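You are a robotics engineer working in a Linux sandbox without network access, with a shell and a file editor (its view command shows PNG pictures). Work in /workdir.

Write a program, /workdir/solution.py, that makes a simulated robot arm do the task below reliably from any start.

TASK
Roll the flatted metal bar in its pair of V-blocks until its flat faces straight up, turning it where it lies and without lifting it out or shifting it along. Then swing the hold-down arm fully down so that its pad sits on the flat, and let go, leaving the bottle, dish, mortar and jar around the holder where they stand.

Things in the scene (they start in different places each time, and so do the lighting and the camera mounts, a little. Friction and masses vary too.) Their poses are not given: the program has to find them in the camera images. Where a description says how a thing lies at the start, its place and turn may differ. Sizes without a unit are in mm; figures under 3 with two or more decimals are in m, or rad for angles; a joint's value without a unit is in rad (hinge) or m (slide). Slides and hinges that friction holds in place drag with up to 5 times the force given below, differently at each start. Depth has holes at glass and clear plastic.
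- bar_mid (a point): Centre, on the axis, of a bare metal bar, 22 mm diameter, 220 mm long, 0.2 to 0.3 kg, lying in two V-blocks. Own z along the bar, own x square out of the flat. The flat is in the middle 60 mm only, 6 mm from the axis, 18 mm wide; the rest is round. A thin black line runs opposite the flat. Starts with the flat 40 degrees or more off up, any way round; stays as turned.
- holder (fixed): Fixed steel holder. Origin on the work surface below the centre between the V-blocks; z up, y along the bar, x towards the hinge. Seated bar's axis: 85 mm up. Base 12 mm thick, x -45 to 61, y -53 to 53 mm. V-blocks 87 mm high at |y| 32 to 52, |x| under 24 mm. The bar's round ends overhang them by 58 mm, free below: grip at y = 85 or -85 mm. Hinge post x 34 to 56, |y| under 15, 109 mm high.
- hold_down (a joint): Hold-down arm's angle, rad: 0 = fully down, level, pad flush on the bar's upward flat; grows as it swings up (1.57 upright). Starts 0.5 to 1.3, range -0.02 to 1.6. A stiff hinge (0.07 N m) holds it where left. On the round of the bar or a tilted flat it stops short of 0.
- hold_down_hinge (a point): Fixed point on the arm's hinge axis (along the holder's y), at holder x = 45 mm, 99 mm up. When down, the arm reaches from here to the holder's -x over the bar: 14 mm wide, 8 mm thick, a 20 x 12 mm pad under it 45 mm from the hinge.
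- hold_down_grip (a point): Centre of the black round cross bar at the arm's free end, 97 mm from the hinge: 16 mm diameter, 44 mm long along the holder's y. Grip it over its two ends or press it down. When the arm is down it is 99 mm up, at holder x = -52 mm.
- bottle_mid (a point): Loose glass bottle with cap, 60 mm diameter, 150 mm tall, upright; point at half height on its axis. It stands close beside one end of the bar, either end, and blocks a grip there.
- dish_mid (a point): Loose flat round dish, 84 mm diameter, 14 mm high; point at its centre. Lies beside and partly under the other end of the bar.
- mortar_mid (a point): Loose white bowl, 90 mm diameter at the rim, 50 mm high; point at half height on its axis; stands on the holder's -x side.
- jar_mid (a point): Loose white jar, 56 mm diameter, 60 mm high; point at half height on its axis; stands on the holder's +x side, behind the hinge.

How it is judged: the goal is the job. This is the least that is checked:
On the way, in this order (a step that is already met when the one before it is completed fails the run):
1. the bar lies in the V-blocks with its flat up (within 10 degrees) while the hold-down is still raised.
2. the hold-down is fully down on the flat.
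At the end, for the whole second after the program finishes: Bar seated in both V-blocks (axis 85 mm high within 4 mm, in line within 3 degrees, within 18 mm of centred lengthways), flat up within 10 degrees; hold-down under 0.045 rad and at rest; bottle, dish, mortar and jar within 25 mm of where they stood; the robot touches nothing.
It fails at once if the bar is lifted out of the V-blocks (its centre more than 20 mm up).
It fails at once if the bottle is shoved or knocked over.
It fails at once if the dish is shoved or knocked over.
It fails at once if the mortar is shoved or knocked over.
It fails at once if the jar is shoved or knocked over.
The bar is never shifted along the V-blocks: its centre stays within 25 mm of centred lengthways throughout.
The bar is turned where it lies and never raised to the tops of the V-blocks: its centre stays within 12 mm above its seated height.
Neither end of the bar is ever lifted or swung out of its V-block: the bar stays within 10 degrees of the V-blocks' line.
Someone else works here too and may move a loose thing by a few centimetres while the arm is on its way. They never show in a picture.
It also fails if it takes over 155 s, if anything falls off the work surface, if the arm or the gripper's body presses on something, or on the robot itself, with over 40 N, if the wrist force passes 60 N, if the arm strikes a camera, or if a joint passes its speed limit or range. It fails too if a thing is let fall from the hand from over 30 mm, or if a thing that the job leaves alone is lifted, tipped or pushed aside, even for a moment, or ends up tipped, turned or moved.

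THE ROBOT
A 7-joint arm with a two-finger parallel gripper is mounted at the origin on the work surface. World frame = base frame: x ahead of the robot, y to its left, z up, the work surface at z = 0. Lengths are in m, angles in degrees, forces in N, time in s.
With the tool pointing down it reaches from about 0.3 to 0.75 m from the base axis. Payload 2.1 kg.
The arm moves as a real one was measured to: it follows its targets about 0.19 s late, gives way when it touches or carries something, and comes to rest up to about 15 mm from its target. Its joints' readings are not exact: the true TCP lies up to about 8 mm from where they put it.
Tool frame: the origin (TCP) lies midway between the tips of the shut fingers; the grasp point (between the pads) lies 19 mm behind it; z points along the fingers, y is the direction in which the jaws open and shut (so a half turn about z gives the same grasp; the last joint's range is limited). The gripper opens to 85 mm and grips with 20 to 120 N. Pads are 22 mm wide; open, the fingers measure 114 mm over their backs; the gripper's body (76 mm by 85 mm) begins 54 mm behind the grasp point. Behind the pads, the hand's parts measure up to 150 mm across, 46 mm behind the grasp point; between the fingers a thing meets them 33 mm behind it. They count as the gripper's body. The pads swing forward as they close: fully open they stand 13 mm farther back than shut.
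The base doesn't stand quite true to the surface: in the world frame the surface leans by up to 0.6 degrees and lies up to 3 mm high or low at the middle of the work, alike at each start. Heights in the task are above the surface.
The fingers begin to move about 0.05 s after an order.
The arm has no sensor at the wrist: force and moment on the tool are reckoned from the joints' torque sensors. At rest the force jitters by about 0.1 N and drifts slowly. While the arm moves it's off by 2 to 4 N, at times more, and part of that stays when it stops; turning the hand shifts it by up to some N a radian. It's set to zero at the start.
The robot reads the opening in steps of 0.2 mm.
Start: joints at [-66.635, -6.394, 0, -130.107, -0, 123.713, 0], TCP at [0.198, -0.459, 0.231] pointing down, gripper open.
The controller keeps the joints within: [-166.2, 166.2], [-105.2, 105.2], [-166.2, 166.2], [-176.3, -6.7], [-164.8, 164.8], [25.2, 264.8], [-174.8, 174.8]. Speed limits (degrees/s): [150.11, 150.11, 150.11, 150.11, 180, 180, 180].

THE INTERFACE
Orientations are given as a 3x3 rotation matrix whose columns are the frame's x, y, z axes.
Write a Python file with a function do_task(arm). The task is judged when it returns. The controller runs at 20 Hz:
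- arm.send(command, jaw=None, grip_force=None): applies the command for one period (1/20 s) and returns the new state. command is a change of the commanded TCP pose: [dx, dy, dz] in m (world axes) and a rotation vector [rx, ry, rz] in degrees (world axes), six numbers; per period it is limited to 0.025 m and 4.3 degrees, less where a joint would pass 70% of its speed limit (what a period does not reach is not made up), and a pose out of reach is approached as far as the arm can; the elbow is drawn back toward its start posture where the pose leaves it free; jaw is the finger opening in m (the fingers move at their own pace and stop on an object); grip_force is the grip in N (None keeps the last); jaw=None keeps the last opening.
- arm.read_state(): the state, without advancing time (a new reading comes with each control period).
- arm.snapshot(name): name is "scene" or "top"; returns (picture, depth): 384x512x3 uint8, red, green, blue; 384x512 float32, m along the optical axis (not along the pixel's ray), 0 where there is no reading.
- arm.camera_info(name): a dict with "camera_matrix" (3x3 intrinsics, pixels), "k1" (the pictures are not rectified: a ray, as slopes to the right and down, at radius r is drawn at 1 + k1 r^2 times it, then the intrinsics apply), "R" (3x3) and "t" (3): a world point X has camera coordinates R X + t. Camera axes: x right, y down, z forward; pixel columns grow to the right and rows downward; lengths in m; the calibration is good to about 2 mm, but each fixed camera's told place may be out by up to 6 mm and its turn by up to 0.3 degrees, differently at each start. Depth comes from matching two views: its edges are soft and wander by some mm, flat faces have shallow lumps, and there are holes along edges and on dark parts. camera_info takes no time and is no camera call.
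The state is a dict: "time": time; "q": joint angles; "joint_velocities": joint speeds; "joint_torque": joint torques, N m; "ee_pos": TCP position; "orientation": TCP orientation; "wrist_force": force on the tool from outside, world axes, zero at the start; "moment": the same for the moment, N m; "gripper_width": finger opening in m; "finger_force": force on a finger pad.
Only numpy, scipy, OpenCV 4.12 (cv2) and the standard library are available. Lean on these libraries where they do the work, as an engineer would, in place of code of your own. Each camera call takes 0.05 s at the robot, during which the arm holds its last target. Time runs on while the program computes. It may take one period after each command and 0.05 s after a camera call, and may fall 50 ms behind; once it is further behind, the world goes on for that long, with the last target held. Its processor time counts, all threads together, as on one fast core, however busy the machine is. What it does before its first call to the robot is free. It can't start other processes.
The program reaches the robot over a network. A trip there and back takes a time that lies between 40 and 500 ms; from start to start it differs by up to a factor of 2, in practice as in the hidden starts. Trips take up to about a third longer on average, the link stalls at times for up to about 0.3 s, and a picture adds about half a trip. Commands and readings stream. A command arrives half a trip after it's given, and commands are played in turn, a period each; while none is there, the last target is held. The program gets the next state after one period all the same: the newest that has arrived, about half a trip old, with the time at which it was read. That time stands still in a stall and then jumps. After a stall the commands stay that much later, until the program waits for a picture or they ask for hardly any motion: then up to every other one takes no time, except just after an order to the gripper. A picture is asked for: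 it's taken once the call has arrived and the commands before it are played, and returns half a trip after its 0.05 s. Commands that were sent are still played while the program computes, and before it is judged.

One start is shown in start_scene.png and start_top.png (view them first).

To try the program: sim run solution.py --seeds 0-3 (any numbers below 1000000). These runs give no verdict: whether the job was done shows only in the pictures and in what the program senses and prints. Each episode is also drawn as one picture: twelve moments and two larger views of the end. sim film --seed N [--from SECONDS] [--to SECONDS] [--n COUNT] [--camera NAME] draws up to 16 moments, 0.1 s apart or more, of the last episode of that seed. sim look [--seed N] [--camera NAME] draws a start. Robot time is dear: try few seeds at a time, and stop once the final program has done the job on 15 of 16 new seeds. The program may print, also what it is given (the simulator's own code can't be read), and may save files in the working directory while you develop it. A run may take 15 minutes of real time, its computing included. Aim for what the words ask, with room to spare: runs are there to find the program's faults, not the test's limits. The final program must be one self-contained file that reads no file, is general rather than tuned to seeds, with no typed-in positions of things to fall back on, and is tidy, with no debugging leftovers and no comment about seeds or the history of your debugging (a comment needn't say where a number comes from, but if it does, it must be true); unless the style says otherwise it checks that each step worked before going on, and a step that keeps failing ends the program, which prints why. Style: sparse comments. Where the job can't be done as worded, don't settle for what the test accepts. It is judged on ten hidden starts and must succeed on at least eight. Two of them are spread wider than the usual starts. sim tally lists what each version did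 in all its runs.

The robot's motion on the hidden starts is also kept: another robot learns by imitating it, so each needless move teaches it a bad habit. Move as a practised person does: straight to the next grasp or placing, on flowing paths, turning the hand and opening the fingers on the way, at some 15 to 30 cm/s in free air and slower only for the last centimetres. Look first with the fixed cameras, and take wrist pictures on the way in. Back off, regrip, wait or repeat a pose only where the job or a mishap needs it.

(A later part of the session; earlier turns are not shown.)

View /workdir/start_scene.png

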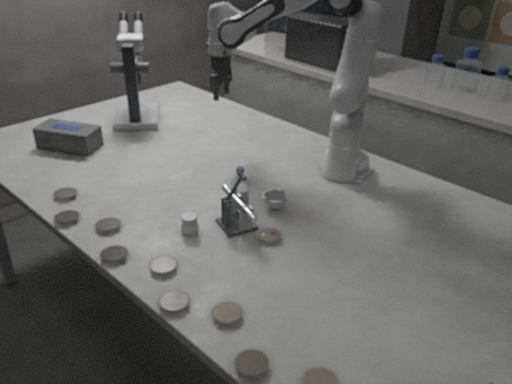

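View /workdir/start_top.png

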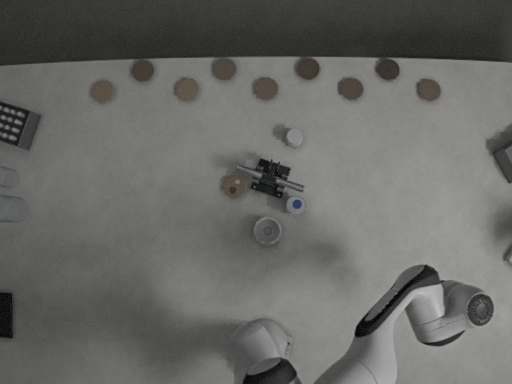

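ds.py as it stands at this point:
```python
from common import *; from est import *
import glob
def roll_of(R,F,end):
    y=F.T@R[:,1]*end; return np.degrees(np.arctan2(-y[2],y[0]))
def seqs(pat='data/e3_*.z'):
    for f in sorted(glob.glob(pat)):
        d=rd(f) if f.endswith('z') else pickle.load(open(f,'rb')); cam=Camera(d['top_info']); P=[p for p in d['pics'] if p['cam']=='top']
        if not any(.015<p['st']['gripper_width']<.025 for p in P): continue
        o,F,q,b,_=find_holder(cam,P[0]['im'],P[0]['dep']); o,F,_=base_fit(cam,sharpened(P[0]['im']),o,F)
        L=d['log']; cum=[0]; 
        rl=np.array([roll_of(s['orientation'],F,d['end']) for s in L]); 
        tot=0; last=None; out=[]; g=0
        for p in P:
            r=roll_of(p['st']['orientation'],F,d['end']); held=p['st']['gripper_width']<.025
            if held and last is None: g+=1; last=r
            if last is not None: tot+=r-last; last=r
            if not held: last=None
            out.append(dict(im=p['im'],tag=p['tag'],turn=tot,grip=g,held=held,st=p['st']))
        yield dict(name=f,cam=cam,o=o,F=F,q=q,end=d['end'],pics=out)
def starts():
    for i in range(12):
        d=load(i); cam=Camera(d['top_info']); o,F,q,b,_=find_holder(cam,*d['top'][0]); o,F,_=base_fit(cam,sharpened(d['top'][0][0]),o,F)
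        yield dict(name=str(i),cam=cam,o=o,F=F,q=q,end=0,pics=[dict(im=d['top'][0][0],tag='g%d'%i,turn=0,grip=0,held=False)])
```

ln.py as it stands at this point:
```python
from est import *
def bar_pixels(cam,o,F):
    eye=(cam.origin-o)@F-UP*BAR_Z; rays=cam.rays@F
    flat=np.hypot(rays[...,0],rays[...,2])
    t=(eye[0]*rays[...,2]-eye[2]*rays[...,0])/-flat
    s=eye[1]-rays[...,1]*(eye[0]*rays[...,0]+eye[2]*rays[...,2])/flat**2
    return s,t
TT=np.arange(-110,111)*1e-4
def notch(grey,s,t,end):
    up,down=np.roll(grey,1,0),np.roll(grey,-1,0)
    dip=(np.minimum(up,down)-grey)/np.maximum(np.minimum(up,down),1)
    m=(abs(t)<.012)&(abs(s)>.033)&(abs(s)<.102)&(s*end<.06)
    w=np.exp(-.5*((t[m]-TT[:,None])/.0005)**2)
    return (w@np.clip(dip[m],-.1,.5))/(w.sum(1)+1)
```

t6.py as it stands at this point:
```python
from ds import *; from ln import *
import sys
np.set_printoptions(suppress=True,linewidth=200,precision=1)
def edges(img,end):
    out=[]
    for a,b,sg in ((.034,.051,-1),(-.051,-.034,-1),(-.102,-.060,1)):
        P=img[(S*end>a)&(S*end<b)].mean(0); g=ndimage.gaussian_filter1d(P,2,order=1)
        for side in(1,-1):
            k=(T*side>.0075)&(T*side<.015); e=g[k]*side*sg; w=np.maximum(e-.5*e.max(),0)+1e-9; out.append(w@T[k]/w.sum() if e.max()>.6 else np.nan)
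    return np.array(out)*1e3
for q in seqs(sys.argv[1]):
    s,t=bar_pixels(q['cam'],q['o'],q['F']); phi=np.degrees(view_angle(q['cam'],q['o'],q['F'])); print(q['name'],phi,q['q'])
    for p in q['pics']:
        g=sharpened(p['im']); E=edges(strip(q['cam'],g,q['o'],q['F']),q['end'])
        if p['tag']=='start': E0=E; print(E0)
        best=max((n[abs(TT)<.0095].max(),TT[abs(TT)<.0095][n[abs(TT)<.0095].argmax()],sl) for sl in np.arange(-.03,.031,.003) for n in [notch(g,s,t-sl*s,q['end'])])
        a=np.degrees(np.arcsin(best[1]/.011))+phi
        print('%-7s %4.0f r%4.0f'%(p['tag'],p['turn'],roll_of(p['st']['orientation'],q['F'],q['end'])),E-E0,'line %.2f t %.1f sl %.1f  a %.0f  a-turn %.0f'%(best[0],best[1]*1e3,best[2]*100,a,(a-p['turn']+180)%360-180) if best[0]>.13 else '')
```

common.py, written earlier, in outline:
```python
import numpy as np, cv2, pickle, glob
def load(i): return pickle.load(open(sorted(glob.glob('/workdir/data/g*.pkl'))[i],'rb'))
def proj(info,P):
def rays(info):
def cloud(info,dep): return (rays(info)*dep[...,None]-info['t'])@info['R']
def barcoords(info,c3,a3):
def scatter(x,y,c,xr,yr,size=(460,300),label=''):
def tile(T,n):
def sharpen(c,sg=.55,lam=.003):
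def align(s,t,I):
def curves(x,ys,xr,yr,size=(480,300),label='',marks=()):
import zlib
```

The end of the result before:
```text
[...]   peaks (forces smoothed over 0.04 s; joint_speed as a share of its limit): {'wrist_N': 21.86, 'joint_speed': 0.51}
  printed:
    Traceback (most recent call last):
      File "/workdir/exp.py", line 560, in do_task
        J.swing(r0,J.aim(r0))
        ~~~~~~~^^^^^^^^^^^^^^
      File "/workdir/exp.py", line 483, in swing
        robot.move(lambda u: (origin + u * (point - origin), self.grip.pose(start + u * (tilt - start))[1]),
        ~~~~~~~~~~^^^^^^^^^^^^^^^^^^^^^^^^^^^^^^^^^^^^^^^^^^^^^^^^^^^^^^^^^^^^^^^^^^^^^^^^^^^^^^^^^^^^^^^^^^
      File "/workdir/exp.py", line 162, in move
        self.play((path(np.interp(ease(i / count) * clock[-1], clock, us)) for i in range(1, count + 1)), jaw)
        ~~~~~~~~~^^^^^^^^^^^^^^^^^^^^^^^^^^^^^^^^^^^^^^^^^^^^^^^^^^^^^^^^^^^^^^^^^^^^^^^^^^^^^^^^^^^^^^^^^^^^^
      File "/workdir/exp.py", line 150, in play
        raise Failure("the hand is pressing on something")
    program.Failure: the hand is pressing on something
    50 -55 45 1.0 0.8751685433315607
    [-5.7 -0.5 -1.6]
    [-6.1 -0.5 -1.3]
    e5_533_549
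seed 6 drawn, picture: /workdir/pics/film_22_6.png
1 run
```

```bash
cd /workdir; cat > t6.py <<'E'
from ds import *; from ln import *
import sys
np.set_printoptions(suppress=True,linewidth=200,precision=1)
for f in sys.argv[1:]:
  for q in seqs(f):
    d=rd(f); P=d['pics']
    s,t=bar_pixels(q['cam'],q['o'],q['F']); phi=np.degrees(view_angle(q['cam'],q['o'],q['F'])); print(q['name'],phi,q['q']); end=q['end']
    for p,pp in zip(q['pics'],P):
        g=sharpened(p['im']); k=abs(TT)<.0095
        b=max((n[k].max(),TT[k][n[k].argmax()],sl) for sl in np.arange(-.03,.031,.003) for n in [notch(g,s,t-sl*(s-.042*end*p['held']),end)])
        a=np.degrees(np.arcsin(b[1]/.011))+phi; r=roll_of(p['st']['orientation'],q['F'],end); e=(pp['c']-d['o'])@d['F']*1e3-[0,87*end,85]
        print('%-8s %d %4.0f r%4.0f'%(p['tag'],p['held'],p['turn'],r),e,'jaw %.1f'%(e[0]*np.cos(np.radians(r))-e[2]*np.sin(np.radians(r))),'line %.2f t %.1f sl %.1f  a-turn %.0f'%(b[0],b[1]*1e3,b[2]*100,(a-p['turn']+180)%360-180) if b[0]>.13 else '')
E
python3 t6.py data/e5_*; python3 - <<'E'
from common import *
np.set_printoptions(suppress=True,linewidth=200,precision=1)
d=rd('data/e5_533_549.z')
for s in d['log'][-75::4]: print(s['tag'],np.degrees(s['qm']).round(),s['q'].round(),(s['c']-s['ref'])@d['F']*1e3,s['wrist_force'],s['gripper_width'])
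E
```

View /workdir/pics/film_22_6.png

```text
data/e5_445_583.z -2.659763482241423 0.8394333977862738
start    0    0 r  -0 [-378.7 -374.7  156.8] jaw -377.7 line 0.13 t -9.4 sl -1.5  a-turn -61
reach_in 0    0 r -56 [-18.5 -27.4  13.4] jaw 0.7 line 0.19 t -9.4 sl -0.9  a-turn -61
take     0    0 r -55 [ 1.5 -2.8 -1.1] jaw -0.1 
take     1    0 r -55 [ 0.1 -3.8 -2.9] jaw -2.3 line 0.14 t -9.2 sl -1.5  a-turn -59
main     1   19 r -36 [-0.3 -3.1 -3. ] jaw -2.0 line 0.34 t -7.0 sl -1.2  a-turn -61
main     1   37 r -18 [-0.5 -2.3 -3.9] jaw -1.7 line 0.34 t -5.0 sl -1.2  a-turn -67
main     1   55 r  -0 [-1.2 -2.3 -4.4] jaw -1.2 line 0.45 t -1.7 sl -1.2  a-turn -67
main     1   73 r  18 [-2.2 -2.4 -4.5] jaw -0.7 line 0.24 t 1.5 sl -0.6  a-turn -68
main     1   92 r  36 [-3.3 -2.5 -4.2] jaw -0.1 line 0.16 t 5.1 sl -0.0  a-turn -67
main     1  110 r  55 [-4.  -3.  -3.3] jaw 0.4 line 0.18 t 7.7 sl 0.9  a-turn -68
take     0    0 r -55 [ 0.5 -2.6 -0.9] jaw -0.4 line 0.15 t 8.1 sl 0.6  a-turn 45
take     1    0 r -55 [ 0.5 -2.7 -1.3] jaw -0.8 line 0.16 t 7.8 sl 1.2  a-turn 42
main     1   19 r -36 [ 0.4 -1.7 -1.2] jaw -0.4 line 0.13 t 8.2 sl 0.6  a-turn 26
main     1   37 r -18 [ 0.3 -2.2 -1.8] jaw -0.3 
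main     1   55 r  -0 [-0.2 -2.2 -2.2] jaw -0.2 
main     1   73 r  18 [-1.  -2.1 -2.3] jaw -0.3 
main     1   92 r  36 [-2.  -2.7 -2. ] jaw -0.4 
main     1  110 r  54 [-2.9 -3.2 -1.6] jaw -0.4 
take     0    0 r -55 [ 0.6 -2.5 -0.9] jaw -0.4 
take     1    0 r -55 [ 0.6 -2.6 -1. ] jaw -0.5 
main     1   19 r -36 [ 0.6 -1.7 -1. ] jaw -0.1 
main     1   37 r -18 [ 0.6 -2.3 -1.6] jaw 0.1 
main     1   55 r  -0 [ 0.1 -2.2 -1.9] jaw 0.1 
main     1   74 r  18 [-0.7 -2.2 -1.9] jaw -0.1 
main     1   92 r  36 [-1.6 -2.5 -1.8] jaw -0.2 
main     1  110 r  54 [-2.5 -3.1 -1.4] jaw -0.3 
take     0    0 r -55 [ 0.6 -2.5 -0.9] jaw -0.4 
take     1    0 r -55 [ 0.7 -2.6 -1. ] jaw -0.4 
main     1   19 r -36 [ 0.7 -1.7 -0.9] jaw -0.0 
main     1   37 r -18 [ 0.7 -2.3 -1.5] jaw 0.2 line 0.23 t -6.7 sl -0.6  a-turn -77
main     1   55 r  -0 [ 0.2 -2.2 -1.9] jaw 0.2 line 0.37 t -4.5 sl -0.0  a-turn -82
main     1   74 r  18 [-0.6 -2.3 -1.9] jaw 0.0 line 0.37 t -0.9 sl -0.0  a-turn -81
main     1   92 r  36 [-1.5 -2.6 -1.7] jaw -0.2 line 0.37 t 2.4 sl 0.3  a-turn -82
main     1  110 r  54 [-2.3 -3.  -1.3] jaw -0.3 line 0.28 t 5.6 sl 0.6  a-turn -82
data/e5_533_549.z -4.8935520468795115 0.8620789482002764
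start    0    0 r 180 [-278.4 -629.6  161.9] jaw 277.1 
reach_in 0    0 r  33 [15.1 19.8 19.9] jaw 1.8 
take     0    0 r  45 [ 1.1 -1.1 -2. ] jaw 2.2 
take     0    0 r  45 [-1.5 -2.1  2. ] jaw -2.5 
take     1    0 r  45 [ 0.1 -2.5  0.5] jaw -0.3 
main     1  -17 r  28 [0.9 3.2 0.4] jaw 0.6 
main     1  -35 r  10 [1.4 1.6 0.5] jaw 1.3 line 0.18 t 8.9 sl 0.3  a-turn 84
main     1  -53 r  -8 [1.3 1.1 0.2] jaw 1.3 line 0.20 t 8.5 sl 0.9  a-turn 99
main     1  -71 r -26 [ 0.9  0.6 -0.2] jaw 0.7 line 0.17 t 5.2 sl 0.3  a-turn 95
main     1  -89 r -44 [ 0.7  0.2 -0.9] jaw -0.1 line 0.28 t 2.4 sl 1.8  a-turn 97
take     0    1 r  45 [ 3.4 -0.9 -4.5] jaw 5.6 line 0.20 t 4.6 sl 0.9  a-turn 19
take     0    1 r  45 [-1.7 -1.1  3. ] jaw -3.3 line 0.20 t 4.6 sl 0.6  a-turn 19
take     0    1 r  45 [-1.  -1.2  1.2] jaw -1.5 line 0.20 t 4.6 sl 0.6  a-turn 19
take     1    1 r  45 [-0.  -1.   0.2] jaw -0.1 line 0.17 t 4.8 sl 1.5  a-turn 20
main     1  -16 r  29 [0.8 6.  0.1] jaw 0.7 line 0.29 t 1.7 sl 1.5  a-turn 20
main     1  -34 r  11 [1.1 3.2 0.3] jaw 1.1 line 0.27 t -1.4 sl 1.5  a-turn 22
main     1  -52 r  -8 [0.9 2.7 0.3] jaw 1.0 line 0.30 t -5.2 sl 1.5  a-turn 19
main     1  -71 r -26 [ 0.5  2.3 -0.2] jaw 0.3 line 0.17 t -6.7 sl 2.4  a-turn 28
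main     1  -89 r -44 [ 0.1  1.9 -0.9] jaw -0.6 line 0.13 t 8.6 sl 2.1  a-turn 135
data/e5_589_516.z -8.12984966029575 0.5835427316675162
start    0    0 r 180 [-496.5 -451.9  162.6] jaw 495.9 
reach_in 0    0 r -55 [-19.7  23.2  16. ] jaw 1.9 
take     0    0 r -55 [ 2.8  1.4 -1.3] jaw 0.5 
take     1    0 r -55 [ 2.6  0.6 -1.4] jaw 0.4 
main     1   19 r -36 [ 3.3  0.6 -0.5] jaw 2.3 line 0.14 t 8.2 sl 0.6  a-turn 21
main     1   36 r -19 [ 3.3  0.6 -0.7] jaw 2.9 line 0.16 t 9.4 sl 2.7  a-turn 14
main     1   55 r  -1 [ 2.6 -1.1 -1.3] jaw 2.6 line 0.25 t -7.9 sl 2.7  a-turn -109
main     1   72 r  17 [ 1.7 -1.3 -1.5] jaw 2.1 line 0.40 t -5.8 sl 3.0  a-turn -112
main     1   91 r  35 [ 0.3 -1.4 -1.7] jaw 1.2 line 0.45 t -3.2 sl 3.0  a-turn -116
main     1  108 r  53 [-0.9 -1.4 -0.9] jaw 0.2 line 0.44 t -0.4 sl 2.7  a-turn -119
take     0   -1 r -56 [-0.1 -0.2  0.4] jaw 0.3 line 0.44 t -0.6 sl 0.3  a-turn -10
take     1   -1 r -56 [ 0.2  0.4 -0. ] jaw 0.1 line 0.34 t 0.9 sl 2.4  a-turn -2
main     1   18 r -37 [ 0.4 -0.6  0.8] jaw 0.8 line 0.38 t 5.1 sl 2.7  a-turn 1
main     1   36 r -19 [ 1.2 -0.8  1.2] jaw 1.6 line 0.24 t 7.9 sl 2.4  a-turn 2
main     1   54 r  -1 [ 1.4 -1.4  0.8] jaw 1.4 line 0.22 t 9.4 sl 2.7  a-turn -4
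main     1   73 r  17 [ 0.8 -1.9  0.2] jaw 0.7 
main     1   91 r  35 [-0.3 -0.8 -0.5] jaw 0.0 line 0.13 t 9.4 sl 1.5  a-turn -40
main     1  108 r  53 [-0.8 -1.4  0. ] jaw -0.5 
take     0   -1 r -57 [ 0.5 -0.3  0.4] jaw 0.6 
take     1   -1 r -57 [ 0.5  0.3 -0.4] jaw -0.0 line 0.15 t 9.2 sl 2.4  a-turn 50
main     1   18 r -38 [ 0.5 -0.7  0.3] jaw 0.6 
main     1   36 r -20 [ 1.2 -0.9  0.5] jaw 1.3 line 0.13 t 9.2 sl 2.4  a-turn 13
main     1   54 r  -2 [ 1.3 -1.4  0.1] jaw 1.3 
main     1   72 r  17 [ 0.5 -1.8 -0.5] jaw 0.7 
main     1   90 r  35 [-0.8 -0.6 -1.2] jaw 0.1 
main     1  108 r  52 [-1.3 -1.  -0.6] jaw -0.4 
take     0   -2 r -57 [ 0.8 -0.4  0.2] jaw 0.6 
take     1   -2 r -58 [ 0.8  0.3 -0.7] jaw -0.2 
main     1   17 r -39 [ 0.7 -0.8 -0.3] jaw 0.3 
main     1   36 r -20 [ 1.2 -0.8 -0.2] jaw 1.1 
main     1   54 r  -2 [ 1.  -1.3 -0.7] jaw 1.0 
main     1   72 r  16 [ 0.2 -1.6 -1.3] jaw 0.5 
main     1   90 r  34 [-1.3 -0.4 -1.9] jaw -0.0 
main     1  108 r  52 [-2.1 -0.6 -1.1] jaw -0.4 line 0.36 t -5.6 sl 3.0  a-turn -146
swing [  56.   30.  -26. -123.  -57.  129.    8.] [  51.   29.  -23. -118.  -46.  126.  -11.] [0.5 4.2 3.8] [-10.4  -5.    7.3] 0.020862000000000002
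swing [  59.   30.  -28. -124.  -63.  129.   18.] [  51.   29.  -23. -118.  -46.  126.  -11.] [0.5 4.3 3.8] [-10.4  -5.1   7.2] 0.020862000000000002
main [  58.   30.  -27. -124.  -63.  129.   19.] [  52.   29.  -23. -119.  -47.  127.   -8.] [1.1 4.2 3.8] [-13.6  -4.2   8.9] 0.020862000000000002
release [  58.   30.  -27. -124.  -63.  129.   19.] [  59.   30.  -28. -123.  -62.  128.   16.] [0.1 3.8 3.1] [-13.   -5.2   4. ] 0.020862000000000002
swing [  57.   30.  -27. -124.  -64.  129.   19.] [  59.   30.  -28. -123.  -62.  128.   16.] [0.1 3.8 3.1] [-13.   -5.2   4. ] 0.020862000000000002
swing [  56.   30.  -26. -124.  -62.  129.   16.] [  59.   30.  -28. -123.  -62.  128.   16.] [0.1 3.8 2.9] [-7.1 -6.6 -0.1] 0.024453000000000003
swing [  54.   29.  -24. -123.  -59.  129.   10.] [  58.   30.  -28. -123.  -62.  129.   16.] [2.4 1.1 1.4] [-6.8 -6.1  0.5] 0.049932000000000004
swing [  51.   29.  -22. -121.  -53.  128.   -1.] [  58.   30.  -27. -123.  -62.  129.   16.] [ 3.5 -0.7  0.7] [-7.2 -6.4 -0.2] 0.049932000000000004
swing [  47.   29.  -19. -118.  -45.  125.  -12.] [  56.   30.  -26. -122.  -60.  129.   13.] [ 4.   1.5 -1.5] [-6.3 -7.4 -0.2] 0.049932000000000004
swing [  44.   30.  -17. -113.  -39.  121.  -24.] [  54.   30.  -25. -121.  -56.  129.    6.] [ 5.   3.3 -4.4] [-6.  -7.7  0.7] 0.049932000000000004
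swing [  40.   32.  -15. -108.  -32.  116.  -34.] [  51.   30.  -23. -119.  -51.  128.   -3.] [ 6.1  3.7 -5.5] [-6.3 -8.   1.5] 0.049932000000000004
swing [  38.   35.  -13. -102.  -27.  110.  -43.] [  47.   30.  -20. -115.  -43.  125.  -16.] [ 7.2  3.5 -3.3] [-7.3 -7.5  0.2] 0.049932000000000004
swing [ 35.  39. -11. -95. -23. 103. -51.] [  43.   32.  -17. -111.  -36.  121.  -27.] [ 8.2  3.1 -2.4] [-6.4 -9.   0.4] 0.049932000000000004
swing [ 33.  43. -10. -87. -20.  95. -59.] [  40.   34.  -15. -105.  -31.  115.  -37.] [ 8.2  3.1 -3. ] [-7.5 -7.2  2.4] 0.049932000000000004
swing [ 31.  49.  -9. -78. -17.  86. -66.] [ 37.  37. -13. -99. -26. 108. -46.] [ 8.3  3.3 -3.2] [-5.5 -7.7  1.3] 0.049932000000000004
swing [ 29.  56.  -9. -67. -15.  76. -73.] [ 35.  41. -11. -92. -22. 101. -54.] [ 8.5  3.4 -3.2] [-4.7 -8.3  3.1] 0.049932000000000004
swing [ 28.  63.  -9. -56. -14.  67. -78.] [ 33.  45. -10. -84. -19.  93. -60.] [ 8.7  3.6 -3. ] [-5.6 -7.9  1.3] 0.049932000000000004
swing [ 28.  67.  -9. -48. -14.  62. -81.] [ 30.  52.  -9. -72. -16.  83. -68.] [ 9.2  4.1 -2.2] [-5.8 -8.3  3.9] 0.049932000000000004
swing [ 27.  69.  -9. -45. -13.  60. -82.] [ 28.  61.  -8. -59. -15.  70. -75.] [-1.4 -2.9 -7.7] [-3.5 -6.4  7.2] 0.049932000000000004
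```

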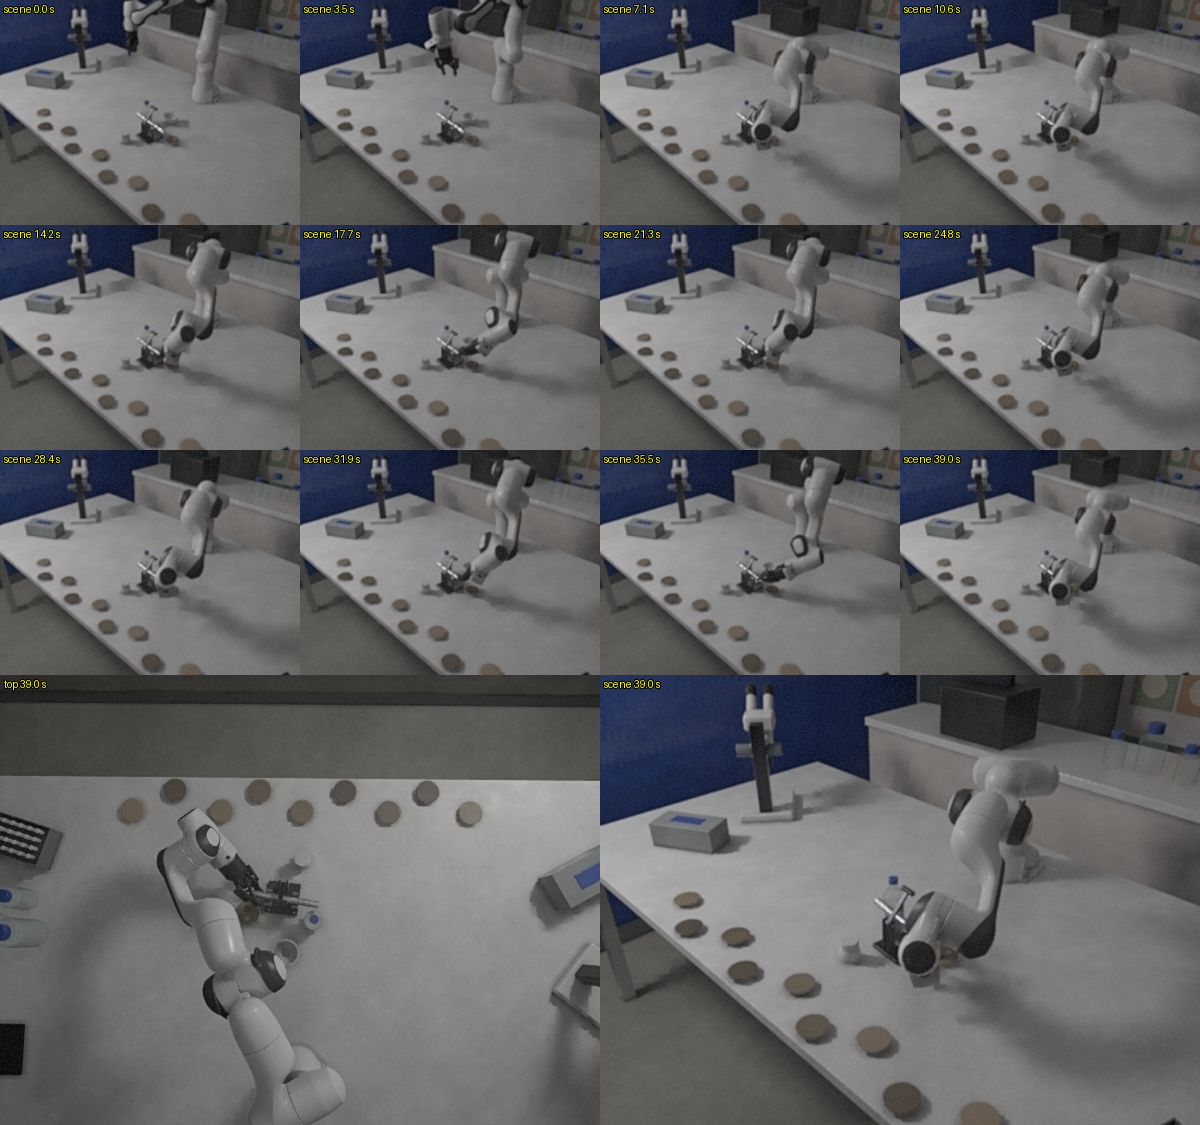

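```bash
cd /workdir; python3 - <<'E'
from ds import *
np.set_printoptions(suppress=True,linewidth=200,precision=1)
for f in sorted(glob.glob('data/e5*')):
    d=rd(f); print(f)
    for p in d['pics'][2:17]:
        s=d['log'][p['k']-1]; print('  %3.0f'%roll_of(p['st']['orientation'],d['F'],d['end']),Rot.from_matrix(p['st']['orientation']@s['Rref'].T).as_rotvec(degrees=True)@d['F'],'%.1f'%(p['st']['gripper_width']*1e3),end='')
    print()
E
cat > cyc.py <<'E'
def do_task(arm):
    try:
        J=Job(Spy(arm)); g=J.grip; print(g.slope,g.low,g.high,J.holder.end,J.holder.lever); lo,hi=g.low,min(g.high,HI)
        J.reach_in(lo); J.take(); J.roll(FIRST); J.robot.look(); J.note_seat(); J.release(); J.robot.look()
        while J.robot.state['time']<125:
            for r0,d in ((lo,50),(hi,-50),(hi-50,50),(lo+50,-50)):
                J.swing(r0,J.aim(r0)); J.take(); J.roll(d); J.robot.look(); J.note_seat(); J.release(); J.robot.look()
    finally: save(arm,'e6')
E
(cat solution.py hx.py; echo 'FIRST=42;HI=55'; cat cyc.py) > exp.py; sim run exp.py --seeds 8-8; (cat solution.py hx.py; echo 'FIRST=85;HI=50'; cat cyc.py) > exp.py; sim run exp.py --seeds 9-9
cat > t10.py <<'E'
from ds import *; from ln import *
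import sys
np.set_printoptions(suppress=True,linewidth=200,precision=1)
for f in sys.argv[1:]:
    d=rd(f); P=d['pics']; cam=Camera(d['top_info']); F=d['F']; end=d['end']; s,t=bar_pixels(cam,d['o'],F); print(f)
    def ln(p,pivot):
        g=sharpened(p['im']); k=abs(TT)<.009; r=roll_of(p['st']['orientation'],F,end); e=(p['c']-d['o'])@F*1e3-[0,87*end,85]
        b=max((n[k].max(),TT[k][n[k].argmax()],sl) for sl in np.arange(-.04,.041,.003) for n in [notch(g,s,t-sl*(s-pivot*end),end)])
        return np.degrees(np.arcsin(b[1]/.011)),b[2]*100,r,e[0]*np.cos(np.radians(r))-e[2]*np.sin(np.radians(r))
    H=[p['st']['gripper_width']<.025 for p in P]
    for i in range(5,len(P)-2):
        if H[i] and not H[i-1]:
            a,b,c,e=ln(P[i-1],0),ln(P[i],.042),ln(P[i+1],.042),ln(P[i+2],0); n=[]; j=i-1
            while P[j]['tag']=='take' and not H[j]: n.insert(0,round(ln(P[j],0)[3],1)); j-=1
            print('%3.0f->%3.0f a %3.0f swing %4.1f | grip %5.1f stroke %5.1f rel %5.1f | tot %5.1f | slopes %4.1f %4.1f %4.1f %4.1f'%(a[2],c[2],a[0],a[0]-ln(P[j],0)[0],b[0]-a[0]-b[2]+a[2],c[0]-b[0]-c[2]+b[2],e[0]-c[0],e[0]-a[0]-c[2]+a[2],a[1],b[1],c[1],e[1]),'jaw',np.array(n),'held %.1f %.1f'%(b[3],c[3]))
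E
python3 t10.py data/e6*
```

```text
data/e5_445_583.z
  -55 [ 0.2  0.  -0.2] 49.9  -55 [ 0.1 -0.2 -0.3] 21.0  -36 [-0.4  0.9  0.3] 21.0  -18 [-0.2  0.8  0.4] 21.0   -0 [0.2 1.  0.6] 21.0   18 [0.4 1.3 0.5] 21.0   36 [0.5 1.5 0.5] 21.0   55 [0.6 1.7 0.4] 21.0  -55 [ 0.2 -0.2 -0. ] 49.9  -55 [ 0.1 -0.2  0. ] 21.0  -36 [-0.3  0.8  0.3] 21.0  -18 [-0.1  0.7  0.4] 21.0   -0 [0.3 0.9 0.5] 21.0   18 [0.5 1.1 0.5] 21.0   36 [0.5 1.4 0.4] 21.0
data/e5_533_549.z
   45 [ 0.1  0.1 -0. ] 49.9   45 [ 0.2  0.  -0.2] 49.9   45 [-0.1 -0.  -0.5] 21.0   28 [ 0.4  1.  -0.4] 21.0   10 [ 0.2  1.  -0.1] 21.0   -8 [-0.   0.9  0.1] 21.0  -26 [-0.2  0.8  0.1] 21.0  -44 [-0.5  0.7 -0. ] 21.0   46 [0.5 0.5 0.1] 49.9   45 [0.5 0.2 0.2] 49.9   45 [0.3 0.2 0. ] 49.9   45 [-0.1  0.5 -0.4] 20.9   29 [ 0.6  1.6 -0.6] 20.9   11 [ 0.1  1.8 -0. ] 20.9   -7 [-0.1  1.6  0.2] 20.9
data/e5_589_516.z
  -55 [-0.   0.1  0.1] 49.9  -55 [-0.4 -0.1  0.4] 21.0  -36 [-0.2  0.6 -0.1] 21.0  -19 [-0.1  0.2 -0.1] 21.0   -1 [-0.4  0.4  0. ] 21.0   17 [-0.7  0.3 -0.1] 21.0   36 [-0.9  0.5 -0.2] 21.0   53 [-0.9  0.3 -0.3] 21.0  -56 [ 0.3 -1.1 -0.5] 49.9  -56 [-0.1 -1.4 -0.6] 20.9  -37 [-0.1 -0.4 -0.2] 20.9  -19 [-0.4 -0.4 -0.4] 20.9   -1 [-0.6 -0.1 -0.5] 20.9   17 [-0.8  0.1 -0.4] 20.9   35 [-1.   0.3 -0.2] 20.9
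seed 8: ran (129.82 s, 1.12 s of it while the program computed)
  peaks (forces smoothed over 0.04 s; joint_speed as a share of its limit): {'wrist_N': 6.91, 'joint_speed': 0.43}
  printed:
    50 -55 55 -1.0 0.8451196179650098
    e6_445_583
seed 8 drawn, picture: /workdir/pics/film_23_8.png
1 run
seed 9: ran (132.59 s, 1.17 s of it while the program computed)
  peaks (forces smoothed over 0.04 s; joint_speed as a share of its limit): {'wrist_N': 6.66, 'joint_speed': 0.44}
  printed:
    50 -55 55 1.0 0.5762099311334555
    e6_589_516
seed 9 drawn, picture: /workdir/pics/film_24_9.png
1 run
data/e6_445_583.z
-56-> -5 a -21 swing -0.6 | grip   1.5 stroke   0.1 rel   4.4 | tot   6.1 | slopes -0.4 -1.3 -1.0 -0.1 jaw [-1.6  3.5  2.5] held -0.2 -0.3
 55->  4 a  37 swing  0.6 | grip   0.8 stroke  -5.3 rel   1.1 | tot  -3.4 | slopes  0.2 -0.1  1.7 -0.1 jaw [ 2.5 -5.2 -1.9] held -2.0 -1.7
  5-> 56 a -17 swing  0.0 | grip   2.7 stroke   0.3 rel   2.7 | tot   5.6 | slopes -0.4  1.1 -0.4  0.5 jaw [-0.7] held -0.1 0.3
 -5->-56 a  38 swing -2.0 | grip  -1.4 stroke   2.6 rel  -3.8 | tot  -2.5 | slopes -0.1  1.1  1.7  0.2 jaw [-2.3  2.6  0.6] held 0.3 -1.1
-56-> -5 a -15 swing  1.1 | grip  -0.2 stroke   0.2 rel   3.3 | tot   3.3 | slopes -0.1  0.2 -0.4  0.2 jaw [3.4 1.8] held 0.3 0.7
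 55->  4 a  42 swing  2.8 | grip  -0.4 stroke  -3.0 rel   0.0 | tot  -3.4 | slopes  0.5  0.5  1.7 -0.4 jaw [ 2.6 -4.9 -2.4] held -1.8 -1.4
  5-> 56 a -12 swing  0.5 | grip   3.1 stroke   0.6 rel   1.5 | tot   5.2 | slopes -0.4  1.1  0.2  0.5 jaw [-0.7] held -0.1 0.3
 -5->-56 a  43 swing -2.2 | grip  -1.5 stroke   3.0 rel  -0.5 | tot   1.0 | slopes -0.1  1.1  2.0 -0.1 jaw [-2.3  2.6  0.6] held 0.6 -0.8
-56-> -5 a  -7 swing -0.5 | grip  -1.2 stroke  -0.1 rel   2.1 | tot   0.8 | slopes -0.1  0.8 -0.1  0.5 jaw [3.6 1.7] held 0.4 0.7
 55->  4 a  47 swing  2.2 | grip  -1.9 stroke   1.0 rel   1.0 | tot   0.1 | slopes  0.8  0.8  1.7 -0.4 jaw [ 2.5 -4.7 -2.4] held -1.7 -1.4
  5-> 56 a  -6 swing -1.6 | grip   2.6 stroke  -3.1 rel   3.8 | tot   3.3 | slopes -0.1  1.4  0.5  0.8 jaw [-0.7] held -0.1 0.3
 -5->-56 a  47 swing -2.3 | grip   0.7 stroke   4.5 rel  -2.1 | tot   3.1 | slopes  0.5  1.4  2.0  0.2 jaw [-2.3  2.6  0.6] held 0.6 -0.8
data/e6_589_516.z
-55-> -5 a -26 swing  0.0 | grip   2.0 stroke   7.1 rel  -5.4 | tot   3.6 | slopes -0.1  0.8  2.0  0.2 jaw [-0.4] held 0.0 1.8
 50-> -1 a  26 swing -1.2 | grip  -1.7 stroke  -2.6 rel   2.3 | tot  -1.9 | slopes -0.1  1.7  2.3  0.5 jaw [ 3.9 -4.8 -1.5] held -1.9 -0.5
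 -0-> 51 a -26 swing -0.6 | grip  -1.9 stroke   2.3 rel   2.3 | tot   2.7 | slopes  0.5  1.4  1.7  0.5 jaw [-1.5  1.8  0.1] held -0.2 -0.1
 -5->-55 a  28 swing  0.0 | grip  -0.2 stroke  -4.5 rel   0.0 | tot  -4.7 | slopes  0.5  1.4  1.4  0.2 jaw [-2.   2.6 -0.5] held -0.5 -2.1
-55-> -5 a -27 swing  0.0 | grip   2.1 stroke   7.0 rel  -7.7 | tot   1.3 | slopes  0.2  1.1  2.0  0.2 jaw [0.2] held 0.6 1.4
 50-> -1 a  25 swing  0.0 | grip  -1.7 stroke  -0.9 rel  -1.8 | tot  -4.3 | slopes  0.2  1.7  2.3 -0.1 jaw [ 3.9 -4.6 -1.7] held -2.1 -0.7
 -0-> 51 a -28 swing  1.8 | grip  -0.2 stroke   1.1 rel   0.0 | tot   0.9 | slopes  0.2  1.7  2.0 -0.1 jaw [-1.6  1.7  0.2] held -0.1 -0.1
 -5->-55 a  24 swing  0.0 | grip  -0.2 stroke  -2.2 rel  -0.6 | tot  -3.0 | slopes  0.2  1.1  1.4  0.2 jaw [-2.1  2.7 -0.5] held -0.6 -2.1
-55-> -5 a -29 swing  0.0 | grip   3.8 stroke   4.5 rel  -5.3 | tot   3.1 | slopes  0.2  1.4  2.3  0.5 jaw [0.1] held 0.5 1.4
 50-> -1 a  25 swing  0.6 | grip  -2.8 stroke  -2.7 rel   1.2 | tot  -4.3 | slopes  0.8  1.4  1.7  0.5 jaw [ 3.9 -4.4 -1.9] held -2.3 -0.8
 -0-> 51 a -30 swing -0.6 | grip   1.0 stroke  31.6 rel -29.3 | tot   3.3 | slopes  0.2  1.1  1.1  0.2 jaw [-1.6  1.9 -0. ] held -0.4 -0.2
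 -5->-55 a  24 swing -0.6 | grip  -0.1 stroke  -2.2 rel   0.6 | tot  -1.8 | slopes  0.2  0.8  1.1  0.2 jaw [-2.   2.7 -0.6] held -0.3 -2.3
```

```bash
cd /workdir; python3 - <<'E'
from ds import *
np.set_printoptions(suppress=True,linewidth=200,precision=1)
d=rd('data/e6_589_516.z'); L=d['log']; F=d['F']; P=d['pics']
i=next(i for i in range(8,len(P)) if P[i]['tag']=='take' and P[i+1]['tag']=='take' and P[i+2]['tag']=='take'and P[i+3]['tag']=='take')
rows=[(s['time'],s['tag'],s,s['c']) for s in L[P[i]['k']-8:P[i+3]['k']]]+[(p['st']['time'],'PIC',p['st'],p['c']) for p in P[i:i+4]]
for t,g,s,c in sorted(rows,key=lambda r:r[0]): print('%.2f'%t,g,(c-d['o'])@F*1e3-[0,87,85],abs(s['joint_velocities']).max().round(1),((s['ref']-d['o'])@F*1e3-[0,87,85]) if 'ref' in s else '')
E
cat > cyc.py <<'E'
def do_task(arm):
    try:
        J=Job(Spy(arm)); g=J.grip; print(g.slope,g.low,g.high,J.holder.end,J.holder.lever); lo,hi=g.low,min(g.high,HI)
        J.reach_in(lo); J.take(); J.roll(FIRST); J.robot.look(); J.note_seat(); J.release(); J.robot.look()
        for r0,d in [(lo,90)]*4+[(hi,-90)]*4+[(lo,60)]*6:
            J.swing(r0,J.aim(r0)); J.take(); J.roll(d); J.robot.look(); J.note_seat(); J.release()
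            if J.robot.state['time']>143: break
        J.robot.look()
    finally: save(arm,'e7')
E
(cat solution.py hx.py; echo 'FIRST=105;HI=45'; cat cyc.py) > exp.py; sim run exp.py --seeds 9-9
cat > t11.py <<'E'
from ds import *; from ln import *
import sys
for f in sys.argv[1:]:
    d=rd(f); P=d['pics']; cam=Camera(d['top_info']); F=d['F']; end=d['end']; s,t=bar_pixels(cam,d['o'],F); tot=0; last=None; prev=None
    for p in P[1:]:
        r=roll_of(p['st']['orientation'],F,end); h=p['st']['gripper_width']<.025
        if h: tot+=r-prev
        prev=r
        if not h:
            g=sharpened(p['im']); k=abs(TT)<.009; n=notch(g,s,t,end); a=np.degrees(np.arcsin(TT[k][n[k].argmax()]/.011))
            if n[k].max()>.15: print('%.0f tot %.1f a %.1f diff %.1f'%(p['st']['time'],tot,a,(a-tot+180)%360-180))
E
python3 t11.py data/e7*
```

```text
25.35 swing [ 1.9 -1.   1.6] 43.6 [-0.4  1.9  0.4]
25.38 swing [ 1.9 -1.   1.7] 44.1 [-0.4  1.9  0.4]
25.44 swing [ 1.9 -0.9  2.1] 45.9 [-0.4  1.9  0.5]
25.47 swing [ 2.  -0.8  2.3] 46.8 [-0.4  1.9  0.5]
25.54 swing [ 2.1 -0.3  2.8] 49.5 [-0.4  1.9  0.5]
25.58 take [ 2.1 -0.   3. ] 51.2 [-0.4  1.9  0.5]
25.65 take [2.3 0.5 3.4] 54.0 [-0.4  1.9  0.5]
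25.70 take [2.5 0.8 3.5] 55.0 [-0.4  1.9  0.5]
26.50 PIC [ 2.4  1.6 -3.1] 0.5 
26.56 take [ 2.4  1.6 -3.1] 0.3 [-0.6  1.9  0.7]
26.60 take [ 2.4  1.6 -3.1] 0.1 [-1.2  1.9  1.4]
26.64 take [ 2.4  1.6 -3.1] 0.2 [-1.8  1.9  2.2]
26.68 take [ 2.4  1.5 -3.1] 0.2 [-2.5  1.9  3. ]
26.75 take [ 2.4  1.4 -3.1] 0.1 [-3.1  1.9  3.7]
26.79 take [ 2.3  1.4 -3.1] 0.1 [-3.3  1.9  3.9]
26.85 take [ 2.3  1.4 -3.1] 0.1 [-3.3  1.9  3.9]
26.89 take [ 2.3  1.3 -3.1] 0.0 [-3.3  1.9  3.9]
26.95 take [ 2.3  1.3 -3.1] 0.0 [-3.3  1.9  3.9]
27.76 PIC [-2.5  1.6  4.1] 0.2 
27.80 take [-2.6  1.6  4.1] 0.1 [-3.1  1.9  3.8]
27.84 take [-2.5  1.6  4.1] 0.1 [-2.6  1.9  3.1]
27.90 take [-2.6  1.6  4.1] 0.1 [-2.   1.9  2.3]
27.95 take [-2.6  1.5  4.1] 0.1 [-1.3  1.9  1.6]
28.00 take [-2.6  1.5  4.1] 0.0 [-0.8  1.9  0.9]
28.06 take [-2.6  1.5  4.1] 0.1 [-0.6  1.9  0.8]
28.10 take [-2.6  1.5  4.1] 0.0 [-0.6  1.9  0.8]
28.14 take [-2.6  1.5  4.1] 0.1 [-0.6  1.9  0.8]
28.20 take [-2.6  1.5  4.1] 0.0 [-0.6  1.9  0.8]
28.98 PIC [-0.6  1.5  1.4] 0.6 
29.02 take [-0.6  1.6  1.4] 0.3 [-0.6  1.9  0.8]
29.06 take [-0.6  1.6  1.5] 0.2 [-0.6  1.9  0.8]
29.13 take [-0.6  1.6  1.5] 0.1 [-0.6  1.9  0.8]
29.18 take [-0.6  1.5  1.5] 0.2 [-0.6  1.9  0.8]
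29.23 take [-0.6  1.5  1.5] 0.2 [-0.6  1.9  0.8]
29.27 take [-0.6  1.4  1.6] 0.1 [-0.6  1.9  0.8]
29.32 take [-0.6  1.4  1.5] 0.1 [-0.6  1.9  0.8]
29.38 take [-0.6  1.4  1.6] 0.0 [-0.6  1.9  0.8]
29.42 take [-0.6  1.4  1.6] 0.0 [-0.6  1.9  0.5]
29.47 take [-0.6  1.4  1.6] 0.0 [-0.5  1.9 -0.5]
29.52 take [-0.6  1.4  1.6] 0.1 [-0.3  1.9 -1.6]
29.56 take [-0.6  1.4  1.6] 0.1 [-0.2  1.9 -2.7]
29.63 take [-0.6  1.4  1.6] 0.6 [-0.   1.9 -3.7]
29.68 take [-0.6  1.4  1.6] 0.9 [ 0.   1.9 -4. ]
29.72 take [-0.6  1.4  1.6] 5.5 [ 0.   1.9 -4. ]
29.77 take [-0.8  1.3  2. ] 2.3 [ 0.   1.9 -4. ]
29.83 take [-0.9  1.4  2.1] 1.4 [ 0.   1.9 -4. ]
30.62 PIC [-0.8  1.4  1.8] 0.1 
seed 9: ran (143.23 s, 0.81 s of it while the program computed)
  peaks (forces smoothed over 0.04 s; joint_speed as a share of its limit): {'wrist_N': 6.33, 'joint_speed': 0.43}
  printed:
    50 -55 55 1.0 0.5762099311334555
    e7_589_516
seed 9 drawn, picture: /workdir/pics/film_25_9.png
1 run
15 tot 105.4 a -5.7 diff -111.1
20 tot 105.4 a -5.7 diff -111.1
57 tot 467.5 a 3.1 diff -104.3
58 tot 467.5 a 3.1 diff -104.3
78 tot 286.6 a 47.4 diff 120.8
95 tot 105.7 a -10.5 diff -116.1
103 tot 166.5 a 47.4 diff -119.1
111 tot 227.2 a 45.9 diff 178.7
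119 tot 287.8 a 45.9 diff 118.1
127 tot 348.4 a 45.9 diff 57.5
135 tot 409.1 a 46.7 diff -2.4
141 tot 469.7 a -3.6 diff -113.4
```

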